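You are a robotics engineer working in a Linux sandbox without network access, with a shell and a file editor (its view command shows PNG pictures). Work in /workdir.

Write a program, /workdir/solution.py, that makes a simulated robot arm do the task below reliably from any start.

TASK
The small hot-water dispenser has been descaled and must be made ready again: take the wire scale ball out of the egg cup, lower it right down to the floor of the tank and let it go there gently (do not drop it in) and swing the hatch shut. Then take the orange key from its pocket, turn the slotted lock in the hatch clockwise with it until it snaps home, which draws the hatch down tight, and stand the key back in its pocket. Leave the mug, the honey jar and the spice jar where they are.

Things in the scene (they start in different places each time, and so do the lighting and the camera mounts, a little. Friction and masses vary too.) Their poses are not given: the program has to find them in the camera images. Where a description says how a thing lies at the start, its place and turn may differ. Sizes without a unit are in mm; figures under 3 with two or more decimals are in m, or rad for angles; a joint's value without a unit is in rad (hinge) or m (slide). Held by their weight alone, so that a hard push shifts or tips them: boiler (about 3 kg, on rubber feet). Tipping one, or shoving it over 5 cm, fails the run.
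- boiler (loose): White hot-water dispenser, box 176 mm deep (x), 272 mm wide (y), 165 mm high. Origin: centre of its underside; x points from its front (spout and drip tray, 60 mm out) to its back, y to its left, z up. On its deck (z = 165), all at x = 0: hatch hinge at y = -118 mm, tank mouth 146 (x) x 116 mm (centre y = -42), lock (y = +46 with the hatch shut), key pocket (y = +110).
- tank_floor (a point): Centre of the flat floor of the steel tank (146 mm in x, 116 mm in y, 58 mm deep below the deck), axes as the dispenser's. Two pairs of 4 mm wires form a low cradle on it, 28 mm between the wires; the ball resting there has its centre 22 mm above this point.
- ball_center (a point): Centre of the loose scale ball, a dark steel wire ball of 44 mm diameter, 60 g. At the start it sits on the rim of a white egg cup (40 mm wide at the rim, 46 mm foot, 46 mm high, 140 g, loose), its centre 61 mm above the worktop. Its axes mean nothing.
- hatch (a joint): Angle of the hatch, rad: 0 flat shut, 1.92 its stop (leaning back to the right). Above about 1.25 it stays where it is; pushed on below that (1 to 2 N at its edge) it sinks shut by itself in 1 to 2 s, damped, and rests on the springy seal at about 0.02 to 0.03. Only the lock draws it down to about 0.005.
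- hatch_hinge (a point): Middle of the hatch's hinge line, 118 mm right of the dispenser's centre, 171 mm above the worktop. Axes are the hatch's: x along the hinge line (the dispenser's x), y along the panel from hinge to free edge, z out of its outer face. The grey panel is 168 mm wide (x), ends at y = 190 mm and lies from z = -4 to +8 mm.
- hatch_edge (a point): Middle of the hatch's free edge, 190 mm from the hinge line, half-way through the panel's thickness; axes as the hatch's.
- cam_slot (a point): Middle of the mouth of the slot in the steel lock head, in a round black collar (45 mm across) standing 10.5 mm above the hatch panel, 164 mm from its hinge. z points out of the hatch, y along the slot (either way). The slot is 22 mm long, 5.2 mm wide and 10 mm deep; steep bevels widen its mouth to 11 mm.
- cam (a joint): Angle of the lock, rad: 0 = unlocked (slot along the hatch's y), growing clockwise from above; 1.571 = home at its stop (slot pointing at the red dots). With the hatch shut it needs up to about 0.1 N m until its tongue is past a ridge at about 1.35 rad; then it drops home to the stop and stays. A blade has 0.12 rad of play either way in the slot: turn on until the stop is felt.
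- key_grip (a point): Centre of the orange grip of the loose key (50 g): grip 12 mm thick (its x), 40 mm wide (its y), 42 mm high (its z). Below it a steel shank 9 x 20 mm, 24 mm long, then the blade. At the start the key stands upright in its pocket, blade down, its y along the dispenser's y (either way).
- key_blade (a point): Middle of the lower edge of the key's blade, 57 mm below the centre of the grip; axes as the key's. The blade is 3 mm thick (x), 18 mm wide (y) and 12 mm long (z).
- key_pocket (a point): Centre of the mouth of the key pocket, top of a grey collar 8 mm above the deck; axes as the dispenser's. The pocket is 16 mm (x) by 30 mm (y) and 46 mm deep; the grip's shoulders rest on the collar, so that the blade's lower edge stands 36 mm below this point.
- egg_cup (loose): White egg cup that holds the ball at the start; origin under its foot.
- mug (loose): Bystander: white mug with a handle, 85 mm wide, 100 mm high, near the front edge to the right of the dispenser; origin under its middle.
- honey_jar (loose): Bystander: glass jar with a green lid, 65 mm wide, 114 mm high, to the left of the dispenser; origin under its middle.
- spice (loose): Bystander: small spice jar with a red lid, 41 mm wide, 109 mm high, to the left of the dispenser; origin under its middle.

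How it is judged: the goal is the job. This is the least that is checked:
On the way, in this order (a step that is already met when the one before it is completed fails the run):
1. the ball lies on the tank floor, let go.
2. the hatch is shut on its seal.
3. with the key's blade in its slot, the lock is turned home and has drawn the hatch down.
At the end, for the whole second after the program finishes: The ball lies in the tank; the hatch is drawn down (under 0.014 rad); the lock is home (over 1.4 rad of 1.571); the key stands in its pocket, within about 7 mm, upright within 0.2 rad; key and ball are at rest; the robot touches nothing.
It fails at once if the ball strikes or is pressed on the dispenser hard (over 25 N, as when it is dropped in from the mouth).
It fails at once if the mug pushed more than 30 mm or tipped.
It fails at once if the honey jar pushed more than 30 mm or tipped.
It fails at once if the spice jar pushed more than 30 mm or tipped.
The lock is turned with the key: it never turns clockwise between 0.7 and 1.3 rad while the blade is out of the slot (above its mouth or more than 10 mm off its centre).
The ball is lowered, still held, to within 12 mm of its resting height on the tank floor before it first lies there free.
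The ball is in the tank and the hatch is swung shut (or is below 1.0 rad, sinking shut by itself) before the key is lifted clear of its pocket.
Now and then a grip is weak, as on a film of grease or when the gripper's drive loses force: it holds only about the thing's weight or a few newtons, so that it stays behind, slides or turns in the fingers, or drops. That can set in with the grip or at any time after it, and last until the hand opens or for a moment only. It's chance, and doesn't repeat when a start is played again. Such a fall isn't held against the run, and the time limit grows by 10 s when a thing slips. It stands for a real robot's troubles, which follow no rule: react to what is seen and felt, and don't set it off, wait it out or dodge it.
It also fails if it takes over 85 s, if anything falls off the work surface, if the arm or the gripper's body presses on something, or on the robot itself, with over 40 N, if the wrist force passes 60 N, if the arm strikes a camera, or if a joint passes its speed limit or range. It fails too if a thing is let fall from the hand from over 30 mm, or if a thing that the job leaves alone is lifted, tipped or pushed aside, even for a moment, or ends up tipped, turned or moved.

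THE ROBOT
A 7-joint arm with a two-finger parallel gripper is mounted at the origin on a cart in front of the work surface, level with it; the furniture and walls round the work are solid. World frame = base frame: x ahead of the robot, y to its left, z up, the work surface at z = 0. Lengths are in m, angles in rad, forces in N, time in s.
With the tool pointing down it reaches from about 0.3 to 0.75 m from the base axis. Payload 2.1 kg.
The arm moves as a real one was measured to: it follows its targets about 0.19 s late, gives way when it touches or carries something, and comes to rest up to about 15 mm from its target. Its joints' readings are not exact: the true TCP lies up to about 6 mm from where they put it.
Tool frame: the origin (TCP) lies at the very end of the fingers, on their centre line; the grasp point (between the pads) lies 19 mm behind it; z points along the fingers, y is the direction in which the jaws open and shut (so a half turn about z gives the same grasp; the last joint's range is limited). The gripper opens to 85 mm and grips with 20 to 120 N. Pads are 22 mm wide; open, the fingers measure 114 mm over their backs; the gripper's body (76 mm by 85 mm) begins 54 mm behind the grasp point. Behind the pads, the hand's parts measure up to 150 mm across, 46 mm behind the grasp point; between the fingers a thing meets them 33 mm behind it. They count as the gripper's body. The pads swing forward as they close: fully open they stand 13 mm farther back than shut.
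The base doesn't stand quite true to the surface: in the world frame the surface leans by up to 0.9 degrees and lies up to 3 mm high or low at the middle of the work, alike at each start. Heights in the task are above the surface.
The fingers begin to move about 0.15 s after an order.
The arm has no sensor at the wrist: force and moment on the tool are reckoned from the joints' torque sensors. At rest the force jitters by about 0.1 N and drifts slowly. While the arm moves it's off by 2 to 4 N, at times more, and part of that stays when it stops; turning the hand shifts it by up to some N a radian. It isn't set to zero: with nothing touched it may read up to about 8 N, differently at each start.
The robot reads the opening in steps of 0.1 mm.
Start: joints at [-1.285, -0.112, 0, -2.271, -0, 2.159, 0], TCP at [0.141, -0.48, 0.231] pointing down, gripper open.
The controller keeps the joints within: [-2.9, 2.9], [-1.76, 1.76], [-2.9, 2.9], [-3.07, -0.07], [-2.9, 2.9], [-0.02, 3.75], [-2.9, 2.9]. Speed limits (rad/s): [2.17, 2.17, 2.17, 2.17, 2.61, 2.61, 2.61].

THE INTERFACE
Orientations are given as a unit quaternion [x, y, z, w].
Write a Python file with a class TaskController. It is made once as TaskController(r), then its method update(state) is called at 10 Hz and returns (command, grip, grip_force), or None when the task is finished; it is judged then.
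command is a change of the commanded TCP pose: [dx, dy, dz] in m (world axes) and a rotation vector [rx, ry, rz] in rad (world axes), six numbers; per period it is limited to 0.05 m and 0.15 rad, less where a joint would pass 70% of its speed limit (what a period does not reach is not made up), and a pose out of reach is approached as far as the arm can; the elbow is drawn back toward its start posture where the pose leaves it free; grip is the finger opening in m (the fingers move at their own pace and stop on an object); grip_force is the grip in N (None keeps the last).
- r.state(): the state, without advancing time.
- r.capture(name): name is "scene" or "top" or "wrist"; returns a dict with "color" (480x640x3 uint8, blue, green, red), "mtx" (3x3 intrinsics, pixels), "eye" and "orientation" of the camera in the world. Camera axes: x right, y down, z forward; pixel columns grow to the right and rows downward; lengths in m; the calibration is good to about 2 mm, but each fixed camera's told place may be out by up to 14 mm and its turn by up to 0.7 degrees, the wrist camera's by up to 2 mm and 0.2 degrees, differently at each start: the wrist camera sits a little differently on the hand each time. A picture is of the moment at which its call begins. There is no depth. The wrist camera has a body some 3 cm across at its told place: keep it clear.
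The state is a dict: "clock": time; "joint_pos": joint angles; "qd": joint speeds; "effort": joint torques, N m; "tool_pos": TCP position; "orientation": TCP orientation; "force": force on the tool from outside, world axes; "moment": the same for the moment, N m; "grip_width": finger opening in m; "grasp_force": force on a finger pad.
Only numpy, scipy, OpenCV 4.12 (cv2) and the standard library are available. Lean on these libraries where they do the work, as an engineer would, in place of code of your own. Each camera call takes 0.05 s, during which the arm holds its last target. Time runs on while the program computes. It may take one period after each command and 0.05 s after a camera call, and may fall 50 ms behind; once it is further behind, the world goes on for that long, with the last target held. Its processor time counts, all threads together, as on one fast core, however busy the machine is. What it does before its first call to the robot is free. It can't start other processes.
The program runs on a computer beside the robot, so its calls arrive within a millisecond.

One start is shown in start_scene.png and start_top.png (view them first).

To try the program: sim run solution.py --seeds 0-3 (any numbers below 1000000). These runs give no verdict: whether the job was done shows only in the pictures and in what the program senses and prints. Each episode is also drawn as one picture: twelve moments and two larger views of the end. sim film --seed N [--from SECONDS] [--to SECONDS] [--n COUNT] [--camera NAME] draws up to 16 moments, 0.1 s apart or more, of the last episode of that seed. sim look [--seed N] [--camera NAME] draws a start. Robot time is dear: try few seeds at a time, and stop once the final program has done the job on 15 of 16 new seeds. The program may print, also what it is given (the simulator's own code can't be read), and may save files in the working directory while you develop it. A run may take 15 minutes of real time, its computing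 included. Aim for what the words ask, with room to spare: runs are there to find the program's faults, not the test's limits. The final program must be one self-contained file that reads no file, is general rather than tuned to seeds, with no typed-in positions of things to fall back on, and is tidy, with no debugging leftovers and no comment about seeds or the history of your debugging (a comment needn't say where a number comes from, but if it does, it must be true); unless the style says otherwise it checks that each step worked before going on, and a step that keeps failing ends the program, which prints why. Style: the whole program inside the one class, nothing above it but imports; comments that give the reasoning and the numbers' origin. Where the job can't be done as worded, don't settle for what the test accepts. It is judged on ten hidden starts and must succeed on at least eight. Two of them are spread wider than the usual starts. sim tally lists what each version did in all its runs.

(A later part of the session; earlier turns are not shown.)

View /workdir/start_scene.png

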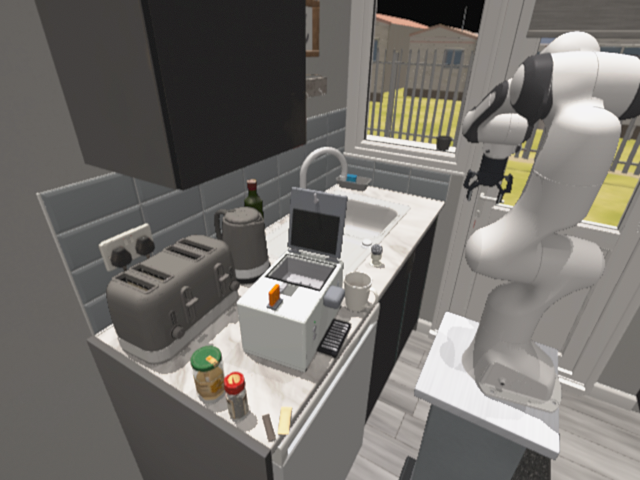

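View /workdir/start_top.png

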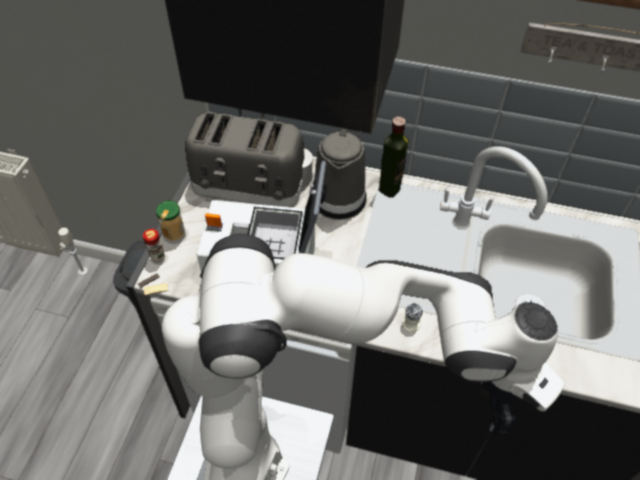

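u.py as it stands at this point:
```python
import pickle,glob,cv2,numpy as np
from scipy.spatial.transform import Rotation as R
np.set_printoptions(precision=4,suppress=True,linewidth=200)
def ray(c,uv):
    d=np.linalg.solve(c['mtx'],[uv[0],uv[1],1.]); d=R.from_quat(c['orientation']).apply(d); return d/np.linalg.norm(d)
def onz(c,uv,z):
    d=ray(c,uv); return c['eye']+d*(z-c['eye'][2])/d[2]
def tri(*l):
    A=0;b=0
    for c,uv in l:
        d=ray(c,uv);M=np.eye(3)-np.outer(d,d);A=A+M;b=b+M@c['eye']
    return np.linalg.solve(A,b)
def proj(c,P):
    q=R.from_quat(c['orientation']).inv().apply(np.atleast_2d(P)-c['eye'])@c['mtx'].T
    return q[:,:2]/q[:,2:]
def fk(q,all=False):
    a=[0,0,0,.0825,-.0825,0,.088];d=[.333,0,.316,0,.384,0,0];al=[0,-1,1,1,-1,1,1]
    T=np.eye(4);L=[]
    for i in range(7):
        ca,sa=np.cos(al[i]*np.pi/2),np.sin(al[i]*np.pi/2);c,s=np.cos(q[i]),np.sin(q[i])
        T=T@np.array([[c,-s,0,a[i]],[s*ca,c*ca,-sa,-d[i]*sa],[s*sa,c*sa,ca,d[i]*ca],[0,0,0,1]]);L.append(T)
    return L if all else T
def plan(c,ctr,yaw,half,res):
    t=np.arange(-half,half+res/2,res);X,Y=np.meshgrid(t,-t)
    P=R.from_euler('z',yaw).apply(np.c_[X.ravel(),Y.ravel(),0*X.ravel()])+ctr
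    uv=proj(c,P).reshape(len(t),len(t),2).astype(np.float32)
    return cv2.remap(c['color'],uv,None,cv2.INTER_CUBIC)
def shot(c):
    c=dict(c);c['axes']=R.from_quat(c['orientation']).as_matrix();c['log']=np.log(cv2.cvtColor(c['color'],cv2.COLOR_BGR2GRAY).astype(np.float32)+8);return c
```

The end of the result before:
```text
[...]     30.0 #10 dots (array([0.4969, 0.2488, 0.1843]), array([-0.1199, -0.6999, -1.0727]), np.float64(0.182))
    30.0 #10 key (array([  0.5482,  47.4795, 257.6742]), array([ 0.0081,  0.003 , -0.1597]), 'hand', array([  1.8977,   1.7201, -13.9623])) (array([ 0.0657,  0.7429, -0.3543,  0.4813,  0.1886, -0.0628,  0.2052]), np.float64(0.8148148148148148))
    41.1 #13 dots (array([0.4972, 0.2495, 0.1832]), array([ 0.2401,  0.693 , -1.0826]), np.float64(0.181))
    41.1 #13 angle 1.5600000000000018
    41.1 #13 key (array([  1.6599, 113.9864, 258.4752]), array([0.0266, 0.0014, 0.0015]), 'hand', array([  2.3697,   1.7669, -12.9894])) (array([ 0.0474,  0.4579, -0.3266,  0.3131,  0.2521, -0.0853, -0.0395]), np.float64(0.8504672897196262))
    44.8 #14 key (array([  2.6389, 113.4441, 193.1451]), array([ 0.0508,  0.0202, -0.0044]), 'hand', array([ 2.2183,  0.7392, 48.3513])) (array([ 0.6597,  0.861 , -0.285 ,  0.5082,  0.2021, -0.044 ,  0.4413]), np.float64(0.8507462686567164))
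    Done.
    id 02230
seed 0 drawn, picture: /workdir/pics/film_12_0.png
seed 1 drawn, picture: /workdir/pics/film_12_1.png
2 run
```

```bash
cd /workdir; cat > lg.py <<'E'
from u import *
import sys
log,pics,ev=pickle.load(open('d/%s.pkl'%sys.argv[1],'rb'))
a=list(map(float,sys.argv[2:]))
for l in log:
    if any(a[i]<=l['clock']<=a[i+1] for i in range(0,len(a),2)):
        r=l['ref'];Q=R.from_rotvec([r[4],r[5],0])*R.from_euler('xz',[np.pi,r[3]])
        f=lambda v,p=1:' '.join('%.*f'%(p,x) for x in v)
        print('%.1f'%l['clock'],l['ph'].split('/')[-1][:6],'z%.1f h%.2f'%(l['tool_pos'][2]*1e3,r[3]),'e',f((l['tool_pos']-r[:3])*1e3),'r',f((R.from_quat(l['orientation'])*Q.inv()).as_rotvec()*1e3,0),'F',f(l['force']),'M%.2f t%.2f w%.1f g%.0f'%(l['moment'][2],l['effort'][6],l['grip_width']*1e3,l['grasp_force']))
E
cat > pv.py <<'E'
from u import *
import sys
o=[]
for a in sys.argv[1:]:
    n,ks=a.split(':');log,pics,ev=pickle.load(open('d/%s.pkl'%n,'rb'))
    for k in ks.split(','):
        p=pics[int(k)];im=p['color'].copy()
        if 'key' in p and p['key'][2]:cv2.polylines(im,[(p['key'][2][2]*16).astype(np.int32)],True,(255,0,0),1,cv2.LINE_AA,4)
        cv2.putText(im,n+':'+k,(5,20),0,.6,(0,255,0),2);o.append(im)
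while len(o)%3:o.append(o[0]*0)
cv2.imwrite('a.png',np.vstack([np.hstack(o[i:i+3]) for i in range(0,len(o),3)]))
E
python3 lg.py a_18835 4.5 7 12 14.5 30.4 38.5 41.5 43.2; echo; python3 lg.py a_02230 30.5 38.5; python3 pv.py a_18835:5,10,11,12 a_02230:11,12
```

View /workdir/a.png

```text
4.5 move z65.6 h-1.57 e -0.5 -0.4 18.5 r 3 0 4 F 2.5 1.7 -2.5 M0.10 t0.02 w75.0 g0
4.7 move z56.7 h-1.57 e -0.4 -0.1 9.7 r 4 1 5 F 1.6 1.3 -3.5 M0.08 t0.03 w75.0 g0
4.8 settle z50.7 h-1.57 e -0.4 0.2 3.7 r 4 2 5 F 2.1 1.4 -3.4 M0.10 t0.10 w75.0 g0
4.8 settle z48.0 h-1.57 e -0.4 0.2 1.0 r 4 2 6 F 2.1 1.4 -3.5 M0.09 t0.13 w75.0 g0
5.0 settle z47.8 h-1.57 e -0.2 -0.0 0.8 r 2 2 6 F 2.0 1.9 -3.5 M0.10 t0.18 w75.0 g0
5.0 settle z47.9 h-1.57 e 0.1 -0.4 0.9 r 0 1 7 F 1.7 1.8 -3.5 M0.10 t0.21 w75.0 g0
5.2 finger z48.0 h-1.57 e 0.2 -0.7 1.0 r -1 1 7 F 1.5 1.6 -3.5 M0.09 t0.23 w75.0 g0
5.3 finger z48.0 h-1.57 e 0.0 -0.9 1.0 r -2 2 7 F 1.7 1.6 -3.4 M0.10 t0.25 w75.0 g0
5.4 finger z48.0 h-1.57 e -0.1 -1.0 1.0 r -2 2 7 F 1.6 1.7 -3.6 M0.09 t0.29 w69.3 g0
5.5 finger z48.0 h-1.57 e -0.2 -1.1 1.0 r -2 3 7 F 1.6 1.5 -3.6 M0.10 t0.30 w54.9 g0
5.6 finger z48.0 h-1.57 e 0.0 -1.3 1.0 r -3 2 7 F 1.1 1.9 -0.7 M0.11 t0.35 w41.9 g40
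5.7 move z48.1 h-1.57 e 0.1 -1.3 -1.9 r -4 2 7 F 0.9 2.2 -0.8 M0.09 t0.36 w41.9 g40
5.8 move z48.1 h-1.57 e 0.1 -1.3 -8.9 r -4 3 7 F 1.0 2.2 -0.6 M0.09 t0.38 w41.9 g40
5.9 move z48.1 h-1.57 e 0.1 -1.3 -16.0 r -4 3 8 F 1.1 2.1 -1.6 M0.09 t0.39 w41.9 g40
6.0 move z48.6 h-1.57 e 0.3 -1.5 -18.4 r -5 2 8 F 1.6 2.2 -4.4 M0.10 t0.42 w41.9 g40
6.1 move z50.5 h-1.57 e 0.8 -2.3 -16.5 r -8 0 7 F 1.7 3.0 -6.1 M0.15 t0.47 w41.9 g41
6.2 move z54.5 h-1.57 e 2.1 -3.9 -17.0 r -13 -5 7 F 3.0 2.0 -5.5 M0.14 t0.46 w41.9 g41
6.3 move z58.9 h-1.57 e 3.4 -5.3 -26.1 r -18 -10 6 F 2.6 2.2 -5.6 M0.15 t0.45 w41.9 g40
6.4 move z62.6 h-1.57 e 3.4 -5.0 -43.8 r -17 -10 4 F 3.3 1.7 -5.5 M0.14 t0.41 w41.9 g41
6.5 move z68.3 h-1.57 e 1.9 -3.4 -66.6 r -11 -5 2 F 2.3 1.4 -5.5 M0.10 t0.33 w41.9 g41
6.6 move z79.8 h-1.57 e 0.2 -1.8 -89.0 r -6 1 1 F 2.4 1.5 -6.1 M0.09 t0.30 w41.9 g41
6.7 move z100.1 h-1.57 e -0.2 -1.7 -106.2 r -4 5 -1 F 3.4 3.3 -7.2 M0.18 t0.33 w41.9 g41
6.8 move z129.3 h-1.57 e 0.5 -2.8 -116.1 r -5 7 -3 F 0.9 2.3 -7.0 M0.12 t0.20 w41.9 g41
6.9 move z165.6 h-1.57 e 1.2 -3.9 -118.4 r -7 7 -6 F 2.6 1.4 -2.8 M0.11 t0.11 w41.9 g41
7.0 move z206.1 h-1.57 e 1.0 -3.9 -113.9 r -10 6 -8 F 2.1 1.5 -6.5 M0.10 t0.05 w41.9 g41
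12.0 settle z138.6 h-1.76 e -1.2 -1.0 9.6 r -0 2 -2 F 4.0 0.7 -5.3 M0.12 t0.45 w41.9 g41
12.1 settle z131.8 h-1.76 e -0.8 -0.5 2.8 r -0 5 -1 F 3.6 0.9 -4.5 M0.10 t0.45 w41.9 g41
12.2 settle z129.2 h-1.76 e -0.5 -0.3 0.2 r -0 5 -1 F 3.7 1.3 -4.7 M0.12 t0.48 w41.9 g41
12.3 settle z129.1 h-1.76 e -0.0 -0.2 0.2 r -0 3 -1 F 2.9 1.7 -4.5 M0.12 t0.48 w41.9 g41
12.4 lower z129.3 h-1.76 e 0.4 0.1 1.9 r -0 2 -0 F 2.5 1.7 -3.8 M0.11 t0.46 w41.9 g41
12.5 lower z129.3 h-1.76 e 0.6 0.3 3.5 r -0 1 -0 F 3.1 1.6 -3.9 M0.12 t0.48 w41.9 g41
12.6 lower z129.3 h-1.76 e 0.8 0.3 5.2 r -1 0 0 F 3.2 1.8 -4.1 M0.14 t0.47 w41.9 g41
12.7 lower z129.2 h-1.76 e 0.9 0.1 6.7 r -1 -1 -0 F 3.2 1.9 -4.1 M0.14 t0.48 w41.9 g41
12.8 lower z128.7 h-1.76 e 0.7 -0.1 7.7 r -1 -1 -0 F 3.8 2.4 -4.1 M0.17 t0.50 w41.9 g41
12.9 lower z127.7 h-1.76 e 0.2 -0.3 8.3 r -1 -2 -1 F 3.7 1.7 -3.6 M0.14 t0.48 w41.9 g41
13.0 lower z126.2 h-1.76 e -0.2 -0.4 8.5 r -1 -2 -1 F 4.2 1.3 -3.4 M0.14 t0.47 w41.9 g41
13.1 lower z124.7 h-1.76 e -0.5 -0.4 8.5 r -1 -1 -0 F 4.4 1.6 -3.4 M0.16 t0.47 w41.9 g41
13.2 lower z123.1 h-1.76 e -0.4 -0.3 8.5 r -1 -1 -0 F 4.0 1.2 -3.0 M0.13 t0.45 w41.9 g41
13.3 lower z121.4 h-1.76 e -0.2 -0.2 8.4 r -1 -1 -0 F 3.4 0.2 -3.7 M0.08 t0.39 w41.9 g41
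13.4 lower z119.8 h-1.76 e 0.0 -0.1 8.4 r -1 -1 -0 F 2.2 0.8 -3.2 M0.07 t0.38 w41.9 g41
13.5 lower z118.1 h-1.76 e 0.2 -0.1 8.3 r -1 -0 -0 F 1.9 1.5 -3.1 M0.11 t0.40 w41.9 g41
13.6 place_ z117.2 h-1.76 e 0.2 -0.1 4.2 r -1 -0 -0 F -0.0 1.1 1.7 M0.11 t0.41 w41.9 g41
13.7 place_ z117.2 h-1.76 e 0.2 -0.1 4.2 r -1 -0 -0 F 0.1 1.0 1.8 M0.11 t0.39 w41.9 g41
13.8 finger z117.2 h-1.76 e 0.2 -0.1 4.2 r -2 -0 0 F 0.2 1.0 1.6 M0.11 t0.39 w41.9 g41
13.9 finger z117.2 h-1.76 e 0.2 -0.1 4.2 r -2 -0 0 F 0.1 1.1 1.8 M0.12 t0.38 w41.9 g41
14.0 finger z117.1 h-1.76 e 0.2 -0.1 4.1 r -2 -1 0 F 2.2 1.7 -2.6 M0.11 t0.37 w47.7 g0
14.1 finger z117.1 h-1.76 e 0.4 -0.3 4.1 r -2 -1 -0 F 2.0 1.7 -2.6 M0.11 t0.35 w62.4 g0
14.2 finger z117.1 h-1.76 e 0.6 -0.5 4.1 r -2 -2 -1 F 2.2 1.7 -2.7 M0.11 t0.33 w65.0 g0
14.3 move z117.1 h-1.76 e 0.6 -0.6 -0.9 r -3 -2 -1 F 2.0 1.8 -2.7 M0.11 t0.33 w65.0 g0
14.4 move z117.1 h-1.76 e 0.6 -0.6 -15.0 r -3 -2 -0 F 2.1 1.6 -2.6 M0.11 t0.31 w65.0 g0
14.5 move z117.1 h-1.76 e 0.6 -0.5 -35.4 r -3 -2 -0 F 2.1 1.6 -2.5 M0.10 t0.28 w65.0 g0
30.5 move z243.4 h1.08 e -1.4 0.9 1.3 r -5 9 4 F -2.0 -5.4 -3.7 M0.27 t0.61 w11.2 g69
30.6 move z242.9 h1.08 e -1.0 1.1 0.7 r -5 6 3 F -2.3 -5.3 -3.6 M0.28 t0.61 w11.2 g69
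30.7 settle z242.3 h1.08 e -0.7 1.2 0.2 r -4 4 3 F -2.7 -4.9 -3.0 M0.28 t0.60 w11.2 g69
30.8 settle z241.9 h1.08 e -0.5 1.2 -0.2 r -3 3 3 F -2.4 -5.1 -2.6 M0.28 t0.60 w11.2 g69
30.9 settle z241.8 h1.08 e -0.4 1.0 -0.3 r -3 3 3 F -3.0 -5.4 -2.5 M0.30 t0.61 w11.2 g69
31.0 settle z241.8 h1.08 e -0.0 0.6 -0.3 r -3 2 2 F -2.7 -5.5 -2.9 M0.29 t0.59 w11.2 g69
31.1 lower z241.8 h1.08 e 0.3 -0.0 1.1 r -3 2 1 F -2.7 -5.3 -2.5 M0.29 t0.57 w11.2 g69
31.2 lower z241.7 h1.08 e 0.5 -0.5 2.6 r -3 1 -0 F -2.5 -5.2 -3.2 M0.29 t0.56 w11.2 g69
31.3 lower z241.4 h1.08 e 0.5 -0.6 3.7 r -2 0 -0 F -2.6 -5.5 -3.0 M0.29 t0.56 w11.2 g69
31.4 lower z240.3 h1.08 e 0.3 -0.5 4.2 r -2 -0 -0 F -2.4 -5.4 -3.0 M0.28 t0.57 w11.2 g69
31.5 lower z239.0 h1.08 e -0.1 -0.3 4.3 r -2 -1 1 F -2.9 -5.3 -2.8 M0.31 t0.58 w11.2 g69
31.6 lower z237.7 h1.08 e -0.6 -0.2 4.5 r -2 -1 1 F -3.5 -5.6 -2.5 M0.33 t0.61 w11.2 g69
31.7 lower z236.5 h1.08 e -1.0 -0.3 4.8 r -2 -1 1 F -3.2 -5.5 -2.5 M0.32 t0.59 w11.2 g69
31.8 lower z235.6 h1.08 e -1.0 -0.5 5.5 r -1 -2 1 F -3.2 -5.4 -1.3 M0.30 t0.58 w11.2 g69
31.9 lower z235.5 h1.08 e -0.8 -0.5 6.8 r -1 -3 1 F -3.0 -5.5 -1.2 M0.30 t0.59 w11.2 g69
32.0 lower z235.3 h1.08 e -0.7 -0.5 8.1 r -1 -3 0 F -3.1 -5.2 -0.7 M0.29 t0.58 w11.2 g69
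32.1 lower z234.9 h1.08 e -0.7 -0.5 9.2 r -0 -4 1 F -3.3 -5.6 -0.1 M0.31 t0.59 w11.2 g69
32.2 lower z234.5 h1.08 e -0.7 -0.4 10.4 r -0 -4 1 F -3.5 -5.5 0.1 M0.32 t0.59 w11.2 g69
32.3 lower z234.2 h1.08 e -0.7 -0.4 11.6 r -0 -5 1 F -3.6 -5.3 0.7 M0.30 t0.58 w11.2 g69
32.4 lower z233.9 h1.08 e -0.7 -0.4 12.8 r 0 -5 1 F -3.5 -5.1 0.9 M0.30 t0.58 w11.2 g69
32.5 lower z233.6 h1.08 e -0.7 -0.4 14.0 r 0 -5 1 F -3.7 -5.3 1.2 M0.31 t0.60 w11.2 g69
32.6 lock_h z233.4 h1.08 e -0.8 -0.4 10.7 r 0 -6 1 F -3.7 -5.9 1.9 M0.33 t0.62 w11.2 g69
32.7 lock_h z233.1 h1.08 e -0.8 -0.4 10.4 r 0 -6 1 F -3.7 -5.3 2.2 M0.31 t0.61 w11.2 g69
32.8 lock_h z233.1 h1.08 e -0.8 -0.4 10.4 r 0 -6 1 F -3.9 -5.5 2.4 M0.33 t0.62 w11.2 g69
32.9 lock_h z233.1 h1.02 e -0.8 -0.4 10.4 r 0 -6 61 F -4.1 -5.5 2.5 M0.33 t0.62 w11.2 g69
33.1 lock_h z233.1 h0.96 e -0.8 -0.4 10.4 r 0 -6 120 F -3.9 -5.3 2.5 M0.34 t0.87 w11.2 g69
33.2 lock_h z233.1 h0.90 e -0.7 -0.6 10.4 r 0 -6 155 F -2.9 -5.1 2.6 M0.32 t0.78 w11.2 g69
33.3 lock_h z233.1 h0.84 e -0.6 -0.8 10.4 r 0 -6 170 F -2.6 -4.3 1.6 M0.29 t0.72 w11.2 g69
33.4 lock_h z233.1 h0.78 e -0.4 -1.1 10.4 r 0 -6 176 F -2.9 -3.6 2.6 M0.27 t0.67 w11.2 g69
33.5 lock_h z233.1 h0.72 e -0.3 -1.4 10.4 r 0 -6 179 F -3.7 -4.0 1.0 M0.31 t0.70 w11.2 g69
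33.6 lock_h z233.1 h0.66 e -0.2 -1.7 10.4 r 0 -6 180 F -3.9 -4.1 0.3 M0.31 t0.69 w11.2 g69
33.7 lock_h z233.1 h0.60 e -0.1 -1.9 10.5 r 0 -6 181 F -3.6 -3.8 0.8 M0.27 t0.66 w11.2 g69
33.8 lock_h z233.1 h0.54 e -0.0 -2.1 10.5 r 0 -6 181 F -4.1 -3.4 1.3 M0.27 t0.65 w11.2 g69
33.9 lock_h z233.1 h0.48 e -0.0 -2.1 10.4 r 0 -6 181 F -5.3 -4.2 2.8 M0.34 t0.72 w11.2 g69
34.0 lock_h z233.1 h0.42 e -0.0 -2.1 10.4 r 0 -6 181 F -4.9 -4.1 0.6 M0.31 t0.69 w11.2 g69
34.1 lock_h z233.1 h0.36 e -0.0 -2.1 10.4 r 0 -6 182 F -4.4 -2.4 1.4 M0.26 t0.63 w11.2 g69
34.2 lock_h z233.1 h0.30 e -0.0 -2.1 10.4 r 0 -6 182 F -4.9 -2.2 1.3 M0.28 t0.65 w11.2 g69
34.3 lock_h z233.1 h0.24 e -0.0 -2.1 10.4 r 0 -6 182 F -4.5 -1.8 1.5 M0.24 t0.62 w11.2 g69
34.4 lock_h z233.2 h0.18 e -0.0 -2.1 10.5 r 0 -6 182 F -3.5 -2.3 0.4 M0.18 t0.56 w11.2 g69
34.5 lock_h z233.2 h0.12 e 0.0 -2.1 10.5 r 0 -6 182 F -4.4 -1.9 2.2 M0.23 t0.61 w11.2 g69
34.6 lock_h z233.2 h0.06 e 0.1 -2.0 10.5 r 0 -6 182 F -4.4 -0.9 2.0 M0.21 t0.60 w11.2 g69
34.7 lock_h z233.2 h0.00 e 0.3 -2.0 10.5 r 0 -6 183 F -5.0 0.1 3.9 M0.25 t0.63 w11.2 g69
34.8 lock_h z233.2 h-0.06 e 0.4 -1.9 10.5 r 0 -7 183 F -4.1 -1.1 2.2 M0.20 t0.57 w11.2 g69
34.9 lock_h z233.2 h-0.12 e 0.7 -1.8 10.5 r 0 -7 183 F -4.1 -0.5 1.3 M0.19 t0.57 w11.2 g69
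35.0 lock_h z233.2 h-0.14 e 0.9 -1.7 10.5 r 0 -7 143 F -4.0 0.4 0.8 M0.20 t0.57 w11.2 g69
35.1 lock_h z233.1 h-0.16 e 1.2 -1.7 10.5 r 0 -7 104 F -3.5 -0.1 0.4 M0.17 t0.42 w11.2 g69
35.2 lock_h z233.1 h-0.18 e 1.4 -1.6 10.4 r 0 -7 82 F -4.7 0.2 0.7 M0.22 t0.52 w11.2 g69
35.3 lock_h z233.0 h-0.20 e 1.6 -1.5 10.4 r 0 -7 72 F -5.1 -0.1 0.9 M0.23 t0.56 w11.2 g69
35.4 lock_h z233.0 h-0.22 e 1.9 -1.4 10.3 r 0 -7 68 F -4.4 -0.4 1.0 M0.17 t0.52 w11.2 g69
35.5 lock_h z233.0 h-0.24 e 2.1 -1.4 10.3 r 1 -7 67 F -4.6 -0.7 1.0 M0.19 t0.54 w11.2 g69
35.6 lock_h z233.0 h-0.26 e 2.3 -1.4 10.3 r 1 -6 66 F -5.0 -1.1 1.4 M0.19 t0.55 w11.2 g69
35.7 lock_h z233.0 h-0.28 e 2.5 -1.4 10.3 r 1 -5 66 F -4.2 -0.1 1.4 M0.19 t0.54 w11.2 g69
35.8 lock_h z233.0 h-0.30 e 2.7 -1.4 10.3 r 1 -4 66 F -5.4 -0.3 1.6 M0.22 t0.58 w11.2 g69
35.9 lock_h z233.0 h-0.32 e 2.9 -1.4 10.3 r 1 -3 66 F -5.7 -0.1 2.1 M0.24 t0.60 w11.2 g69
36.0 lock_h z233.0 h-0.34 e 3.0 -1.4 10.3 r 0 -3 66 F -4.9 0.0 3.0 M0.20 t0.57 w11.2 g69
36.1 lock_h z233.0 h-0.36 e 3.1 -1.3 10.3 r 0 -2 65 F -4.3 0.4 3.3 M0.19 t0.54 w11.2 g69
36.2 lock_h z233.0 h-0.38 e 3.3 -1.4 10.3 r 0 -2 65 F -3.3 0.7 3.0 M0.15 t0.51 w11.2 g69
36.3 lock_h z233.0 h-0.40 e 3.3 -1.4 10.3 r 0 -2 65 F -3.5 1.4 1.8 M0.18 t0.54 w11.2 g69
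36.4 lock_h z233.0 h-0.40 e 3.4 -1.4 10.3 r 0 -1 45 F -4.0 0.9 1.7 M0.20 t0.54 w11.2 g69
36.5 lock_h z233.0 h-0.40 e 3.5 -1.4 10.3 r 0 -1 26 F -4.2 1.7 1.3 M0.21 t0.50 w11.2 g69
36.6 lock_h z233.0 h-0.40 e 3.5 -1.4 10.3 r 0 -1 14 F -4.0 1.8 2.1 M0.20 t0.52 w11.2 g69
36.7 lock_h z233.0 h-0.40 e 3.6 -1.4 10.3 r 0 -1 10 F -4.4 2.1 1.8 M0.23 t0.58 w11.2 g69
36.8 move z233.0 h-0.32 e 3.6 -1.4 10.3 r 0 -0 -75 F -4.4 1.8 1.8 M0.22 t0.56 w11.2 g69
36.9 move z233.0 h-0.20 e 3.6 -1.4 10.3 r 0 -0 -192 F -4.0 1.7 2.0 M0.21 t-0.11 w11.2 g69
37.0 move z233.0 h-0.19 e 3.5 -1.3 10.3 r 0 0 -179 F -3.5 0.4 0.8 M0.16 t-0.47 w11.2 g69
37.1 lock_h z233.0 h-0.19 e 3.5 -1.3 10.3 r 0 0 -111 F -3.6 -0.2 2.9 M0.18 t-0.02 w11.2 g69
37.2 lock_h z233.0 h-0.19 e 3.5 -1.2 10.3 r 0 0 -60 F -3.9 -1.5 2.6 M0.15 t-0.09 w11.2 g69
37.3 lock_h z233.0 h-0.19 e 3.5 -1.2 10.3 r 1 0 -38 F -3.6 -1.7 2.1 M0.14 t-0.17 w11.2 g69
37.4 move z233.0 h-0.19 e 3.5 -1.2 7.8 r 1 0 -29 F -3.4 -1.8 2.4 M0.12 t-0.21 w11.2 g69
37.5 move z233.0 h-0.19 e 3.5 -1.1 1.3 r 1 0 -25 F -3.2 -2.0 2.5 M0.11 t-0.28 w11.2 g69
37.6 move z232.9 h-0.19 e 3.4 -0.9 -6.4 r 1 0 -17 F -2.9 -2.7 2.1 M0.11 t-0.23 w11.2 g69
37.7 move z233.0 h-0.19 e 3.2 -0.6 -11.9 r 0 1 -10 F -3.2 -2.7 1.6 M0.13 t-0.20 w11.2 g69
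37.8 move z234.3 h-0.19 e 2.4 -0.0 -12.1 r -1 5 -5 F -2.9 -1.6 -0.9 M0.14 t-0.21 w11.2 g69
37.9 move z236.0 h-0.18 e 1.0 0.0 -10.5 r -3 11 -15 F -3.5 -0.3 -3.6 M0.15 t-0.17 w11.2 g69
38.0 move z237.0 h-0.14 e -0.4 -1.1 -9.5 r -5 15 -51 F -3.7 0.1 -3.9 M0.16 t-0.22 w11.2 g69
38.1 move z238.0 h-0.08 e -0.7 -3.2 -8.4 r -5 14 -107 F -3.4 -1.0 -4.9 M0.12 t-0.33 w11.2 g69
38.2 move z239.6 h0.00 e -0.7 -6.1 -6.8 r -4 11 -170 F -2.4 -2.2 -3.9 M0.07 t-0.41 w11.2 g69
38.3 move z241.8 h0.11 e -1.0 -9.3 -4.7 r -3 7 -232 F -2.0 -0.4 -4.5 M0.09 t-0.40 w11.2 g69
38.4 move z243.8 h0.22 e -1.8 -12.1 -2.6 r -1 5 -289 F -2.9 -1.9 -4.4 M0.11 t-0.38 w11.2 g69
41.6 move z202.1 h1.38 e 0.3 -0.1 13.4 r -5 12 2 F -3.3 -4.9 -3.9 M0.30 t0.18 w11.2 g69
41.7 move z196.4 h1.38 e -0.3 -0.3 8.1 r -5 11 3 F -3.2 -5.3 -4.2 M0.32 t0.21 w11.2 g69
41.8 lower z192.9 h1.38 e -0.6 -0.3 6.6 r -4 10 3 F -3.0 -5.8 -4.0 M0.34 t0.25 w11.2 g69
41.9 lower z191.3 h1.38 e -0.6 -0.3 7.0 r -4 8 3 F -2.6 -6.0 -3.5 M0.33 t0.25 w11.2 g69
42.0 lower z190.6 h1.38 e -0.2 -0.2 8.3 r -3 6 3 F -2.5 -6.2 -3.5 M0.35 t0.29 w11.2 g69
42.1 lower z189.7 h1.38 e 0.1 -0.2 9.4 r -2 3 3 F -2.5 -6.3 -4.2 M0.34 t0.31 w11.2 g69
42.2 lower z188.3 h1.38 e 0.0 -0.3 10.0 r -1 2 3 F -2.0 -6.7 -4.4 M0.36 t0.33 w11.2 g69
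42.3 lower z186.4 h1.38 e -0.2 -0.4 10.1 r -1 1 3 F -2.5 -7.0 -4.2 M0.38 t0.37 w11.2 g69
42.4 lower z184.3 h1.38 e -0.3 -0.5 10.0 r -1 1 3 F -2.7 -7.1 -3.7 M0.40 t0.39 w11.2 g69
42.5 lower z182.2 h1.38 e -0.3 -0.5 10.0 r -2 1 3 F -2.2 -7.2 -3.1 M0.37 t0.40 w11.2 g69
42.6 finger z180.2 h1.38 e -0.2 -0.4 3.9 r -1 1 3 F -4.7 -8.4 5.1 M0.41 t0.43 w11.2 g70
42.7 finger z180.2 h1.38 e 0.4 -0.2 4.0 r -1 -1 3 F -2.7 -7.2 -1.7 M0.38 t0.43 w11.2 g69
42.8 finger z180.2 h1.38 e 0.4 -0.2 3.9 r -1 -1 3 F -2.0 -7.1 -3.0 M0.37 t0.44 w17.0 g0
42.9 finger z180.2 h1.38 e 0.4 -0.2 3.9 r -1 -1 3 F -2.1 -7.0 -2.4 M0.36 t0.44 w31.9 g0
43.0 finger z180.2 h1.38 e 0.4 -0.2 3.9 r -1 -1 3 F -2.3 -7.0 -2.7 M0.37 t0.46 w44.6 g0
43.1 finger z180.2 h1.38 e 0.4 -0.3 3.9 r -1 -1 3 F -2.3 -7.0 -2.7 M0.37 t0.47 w45.0 g0
43.2 move z180.2 h1.38 e 0.5 -0.3 -1.0 r -1 -1 3 F -2.1 -7.2 -2.8 M0.37 t0.48 w45.0 g0

30.6 settle z241.4 h1.59 e -1.7 0.2 0.2 r -9 7 -2 F -2.5 5.2 -1.2 M0.32 t0.46 w11.2 g68
30.7 settle z241.4 h1.59 e -0.8 -0.3 0.1 r -8 4 -4 F -2.7 5.2 -1.4 M0.34 t0.44 w11.2 g68
30.8 settle z241.3 h1.59 e -0.1 -0.7 0.0 r -6 2 -5 F -2.7 5.6 -1.7 M0.36 t0.39 w11.2 g68
30.9 settle z241.2 h1.59 e 0.1 -0.9 -0.0 r -6 1 -6 F -2.4 5.3 -1.3 M0.33 t0.31 w11.2 g68
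31.0 settle z241.2 h1.59 e 0.1 -1.0 -0.1 r -5 0 -6 F -2.4 5.2 -1.4 M0.32 t0.27 w11.2 g68
31.1 settle z241.3 h1.59 e -0.1 -0.9 0.0 r -5 0 -5 F -2.6 5.0 -1.6 M0.33 t0.23 w11.2 g68
31.2 settle z241.4 h1.59 e -0.2 -0.6 0.1 r -5 -0 -5 F -2.7 5.0 -1.7 M0.33 t0.22 w11.2 g68
31.3 lower z241.4 h1.59 e -0.2 -0.4 1.6 r -5 -1 -4 F -2.8 4.8 -1.4 M0.34 t0.18 w11.2 g68
31.4 lower z241.4 h1.59 e -0.1 -0.4 3.1 r -4 -1 -4 F -2.8 4.5 -1.5 M0.33 t0.15 w11.2 g68
31.5 lower z241.1 h1.59 e 0.0 -0.5 4.3 r -4 -2 -5 F -2.8 4.4 -1.1 M0.32 t0.08 w11.2 g68
31.6 lower z240.2 h1.59 e -0.0 -0.7 5.0 r -4 -2 -5 F -3.1 4.1 -1.0 M0.35 t0.06 w11.2 g68
31.7 lower z239.1 h1.59 e -0.3 -0.9 5.3 r -4 -3 -5 F -3.6 4.4 -0.9 M0.38 t0.07 w11.2 g68
31.8 lower z237.8 h1.59 e -0.7 -0.9 5.5 r -3 -2 -5 F -3.6 4.5 -1.3 M0.39 t0.05 w11.2 g68
31.9 lower z236.7 h1.59 e -1.2 -0.9 5.9 r -2 -2 -5 F -4.4 4.2 -0.7 M0.44 t0.08 w11.2 g68
32.0 lower z235.9 h1.59 e -1.3 -0.8 6.6 r -1 -2 -4 F -3.8 4.7 -0.1 M0.41 t0.05 w11.2 g69
32.1 lower z235.6 h1.59 e -1.2 -0.7 7.9 r -0 -3 -3 F -3.9 4.6 0.4 M0.40 t0.06 w11.2 g69
32.2 lower z235.4 h1.59 e -1.2 -0.7 9.1 r 0 -3 -2 F -4.3 4.4 0.5 M0.42 t0.08 w11.2 g69
32.3 lower z235.1 h1.59 e -1.2 -0.7 10.3 r 1 -3 -1 F -4.2 4.1 1.0 M0.40 t0.05 w11.2 g69
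32.4 lower z234.7 h1.59 e -1.2 -0.7 11.4 r 1 -4 -1 F -4.6 4.2 1.6 M0.43 t0.08 w11.2 g69
32.5 lower z233.9 h1.59 e -1.3 -0.2 12.1 r 3 -4 -1 F -4.1 4.9 0.4 M0.43 t0.08 w11.2 g68
32.6 lower z231.5 h1.59 e -1.5 -0.0 11.2 r 2 -3 -0 F -3.9 3.9 -0.5 M0.44 t0.10 w11.2 g69
32.7 lower z229.1 h1.59 e -1.2 -0.0 10.3 r 2 -2 -0 F -4.1 4.2 -0.5 M0.41 t0.06 w11.2 g69
32.8 lower z226.9 h1.59 e -1.2 0.1 9.6 r 1 0 -0 F -4.7 3.9 0.6 M0.46 t0.11 w11.2 g69
32.9 lower z225.4 h1.59 e -0.9 0.2 8.2 r 0 1 -0 F -4.5 3.7 1.7 M0.42 t0.07 w11.2 g69
33.0 lower z225.4 h1.59 e -0.5 0.2 8.1 r 1 -0 -0 F -4.5 3.9 1.6 M0.42 t0.07 w11.2 g69
33.1 lower z225.4 h1.59 e -0.2 0.2 8.1 r 1 -1 -0 F -4.9 3.7 1.7 M0.45 t0.10 w11.2 g69
33.2 lock_h z225.4 h1.59 e -0.2 0.2 8.1 r 1 -1 -0 F -5.0 3.7 1.5 M0.45 t0.11 w11.2 g69
33.3 lock_h z225.4 h1.59 e -0.2 0.2 8.1 r 1 -1 -0 F -5.0 3.7 1.6 M0.45 t0.11 w11.2 g69
33.4 lock_h z225.4 h1.59 e -0.2 0.2 8.1 r 1 -1 -0 F -5.0 3.7 1.7 M0.45 t0.10 w11.2 g69
33.5 lock_h z225.4 h1.53 e -0.2 0.2 8.1 r 1 -1 60 F -5.1 3.7 1.6 M0.46 t0.11 w11.2 g69
33.6 lock_h z225.4 h1.47 e -0.2 0.2 8.1 r 1 -1 120 F -5.2 3.8 1.7 M0.46 t0.61 w11.2 g69
33.7 lock_h z225.3 h1.41 e -0.1 0.1 8.1 r 3 -1 167 F -3.9 4.3 1.0 M0.41 t0.89 w11.2 g69
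33.8 lock_h z225.3 h1.35 e -0.0 -0.0 8.0 r 4 -0 188 F -3.8 5.0 0.9 M0.43 t0.86 w11.2 g69
33.9 lock_h z225.3 h1.29 e 0.0 0.0 8.0 r 4 -0 197 F -3.8 4.0 0.7 M0.41 t0.80 w11.2 g69
34.0 lock_h z225.3 h1.23 e 0.0 0.1 8.0 r 4 -0 200 F -2.9 3.0 1.1 M0.27 t0.64 w11.2 g69
34.1 lock_h z225.3 h1.17 e -0.0 0.1 8.0 r 4 -0 202 F -3.2 3.8 1.8 M0.32 t0.69 w11.2 g69
34.2 lock_h z225.3 h1.11 e -0.0 0.1 8.0 r 4 -0 202 F -4.0 3.8 2.4 M0.37 t0.75 w11.2 g69
34.3 lock_h z225.3 h1.05 e -0.1 0.1 8.0 r 4 -0 203 F -4.2 2.8 2.3 M0.34 t0.72 w11.2 g69
34.4 lock_h z225.2 h0.99 e -0.1 0.1 8.0 r 4 -0 202 F -5.1 3.7 2.4 M0.44 t0.81 w11.2 g69
34.5 lock_h z225.2 h0.93 e -0.2 0.2 7.9 r 4 -0 202 F -3.8 3.1 2.3 M0.33 t0.69 w11.2 g69
34.6 lock_h z225.2 h0.87 e -0.2 0.2 7.9 r 4 -0 202 F -3.9 3.6 3.2 M0.36 t0.74 w11.2 g69
34.7 lock_h z225.1 h0.81 e -0.2 0.2 7.9 r 4 -0 202 F -3.6 3.1 1.6 M0.32 t0.69 w11.2 g69
34.8 lock_h z225.1 h0.75 e -0.3 0.2 7.8 r 4 0 202 F -2.8 3.2 1.7 M0.29 t0.65 w11.2 g69
34.9 lock_h z225.1 h0.69 e -0.3 0.3 7.8 r 4 0 201 F -2.1 3.7 2.0 M0.29 t0.66 w11.2 g69
35.0 lock_h z225.1 h0.63 e -0.4 0.3 7.8 r 4 0 201 F -3.4 2.6 3.0 M0.28 t0.66 w11.2 g69
35.1 lock_h z225.1 h0.57 e -0.4 0.3 7.8 r 4 0 201 F -3.0 4.3 2.6 M0.39 t0.76 w11.2 g69
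35.2 lock_h z225.0 h0.51 e -0.5 0.4 7.7 r 4 0 201 F -2.3 4.6 2.5 M0.40 t0.76 w11.2 g69
35.3 lock_h z224.7 h0.45 e -0.6 0.4 7.4 r 4 1 201 F -2.0 3.8 1.9 M0.33 t0.71 w11.2 g69
35.4 lock_h z224.5 h0.39 e -0.6 0.5 7.2 r 4 1 201 F -2.5 3.1 0.7 M0.27 t0.66 w11.2 g69
35.5 lock_h z224.3 h0.33 e -0.7 0.5 7.0 r 4 1 201 F -1.5 3.6 1.3 M0.30 t0.67 w11.2 g69
35.6 lock_h z224.1 h0.27 e -0.8 0.5 6.8 r 4 2 200 F -1.0 3.1 0.3 M0.22 t0.61 w11.2 g69
35.7 lock_h z224.0 h0.25 e -0.8 0.6 6.7 r 4 2 160 F -0.6 3.7 1.5 M0.28 t0.66 w11.2 g69
35.8 lock_h z223.9 h0.23 e -0.9 0.7 6.6 r 3 2 121 F -0.5 3.8 2.0 M0.27 t0.54 w11.2 g69
35.9 lock_h z223.8 h0.21 e -0.9 0.7 6.5 r 3 2 98 F -0.2 3.2 1.4 M0.22 t0.52 w11.2 g69
36.0 lock_h z223.8 h0.19 e -0.9 0.7 6.5 r 3 2 88 F -0.5 3.3 1.6 M0.24 t0.58 w11.2 g69
36.1 lock_h z223.8 h0.17 e -1.0 0.8 6.5 r 3 3 83 F -0.4 2.9 0.9 M0.22 t0.56 w11.2 g69
36.2 lock_h z223.8 h0.15 e -1.0 0.8 6.5 r 3 3 81 F -0.5 3.1 1.5 M0.24 t0.59 w11.2 g69
36.3 lock_h z223.8 h0.13 e -1.0 0.8 6.5 r 3 3 80 F -0.9 3.2 1.8 M0.24 t0.60 w11.2 g69
36.4 lock_h z223.8 h0.11 e -1.0 0.9 6.5 r 3 3 79 F 0.0 2.5 2.0 M0.21 t0.57 w11.2 g69
36.5 lock_h z223.8 h0.09 e -1.0 0.9 6.5 r 3 3 79 F -0.1 1.8 1.2 M0.16 t0.52 w11.2 g69
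36.6 lock_h z223.8 h0.07 e -1.0 0.9 6.5 r 3 3 78 F 0.6 1.8 1.7 M0.18 t0.54 w11.2 g69
36.7 lock_h z223.8 h0.05 e -1.0 1.0 6.5 r 3 3 78 F 0.5 1.3 2.2 M0.15 t0.51 w11.2 g69
36.8 lock_h z223.8 h0.03 e -1.1 1.0 6.5 r 3 3 78 F 0.9 1.1 1.9 M0.15 t0.51 w11.2 g69
36.9 lock_h z223.8 h0.01 e -1.1 1.0 6.5 r 3 3 77 F 0.3 0.0 2.5 M0.06 t0.42 w11.2 g69
37.0 lock_h z223.8 h-0.01 e -1.1 1.0 6.5 r 3 3 77 F 0.7 0.1 3.0 M0.08 t0.44 w11.2 g69
37.1 lock_h z223.8 h-0.03 e -1.1 1.1 6.5 r 3 3 76 F 0.8 0.6 2.7 M0.13 t0.48 w11.2 g69
37.2 lock_h z223.8 h-0.03 e -1.1 1.1 6.5 r 3 3 56 F 1.3 0.6 1.9 M0.14 t0.50 w11.2 g69
37.3 lock_h z223.8 h-0.03 e -1.1 1.1 6.5 r 3 2 37 F 1.7 0.8 2.0 M0.19 t0.50 w11.2 g69
37.4 lock_h z223.8 h-0.03 e -1.2 1.2 6.5 r 1 2 27 F 1.5 1.1 1.7 M0.25 t0.57 w11.2 g69
37.5 lock_h z223.8 h-0.03 e -1.2 1.2 6.5 r 1 1 23 F 1.8 0.9 1.9 M0.24 t0.59 w11.2 g69
37.6 move z223.8 h0.05 e -1.2 1.2 6.5 r 0 1 -61 F 1.8 1.0 1.8 M0.24 t0.59 w11.2 g69
37.8 move z223.8 h0.17 e -1.2 1.2 6.5 r -0 1 -178 F 1.9 0.9 1.6 M0.25 t-0.06 w11.2 g69
37.9 move z223.8 h0.18 e -1.3 1.4 6.5 r -3 -1 -166 F 1.2 1.6 1.5 M0.19 t-0.43 w11.2 g69
38.0 lock_h z223.8 h0.18 e -1.3 1.7 6.6 r -4 -2 -99 F 1.4 2.6 1.7 M0.27 t0.06 w11.2 g69
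38.1 lock_h z223.9 h0.18 e -1.3 1.9 6.6 r -4 -2 -48 F 1.7 2.5 0.9 M0.24 t-0.02 w11.2 g69
38.2 lock_h z223.9 h0.18 e -1.3 1.9 6.6 r -4 -2 -25 F 1.8 2.3 1.1 M0.22 t-0.09 w11.2 g69
38.3 move z223.9 h0.18 e -1.3 1.9 4.5 r -4 -2 -15 F 2.6 2.2 0.9 M0.21 t-0.13 w11.2 g69
38.4 move z223.9 h0.18 e -1.2 1.9 -1.1 r -4 -2 -10 F 2.9 1.5 0.9 M0.16 t-0.21 w11.2 g69
38.5 move z223.9 h0.18 e -1.2 1.9 -8.7 r -4 -2 -4 F 2.6 1.4 0.8 M0.14 t-0.21 w11.2 g69
```

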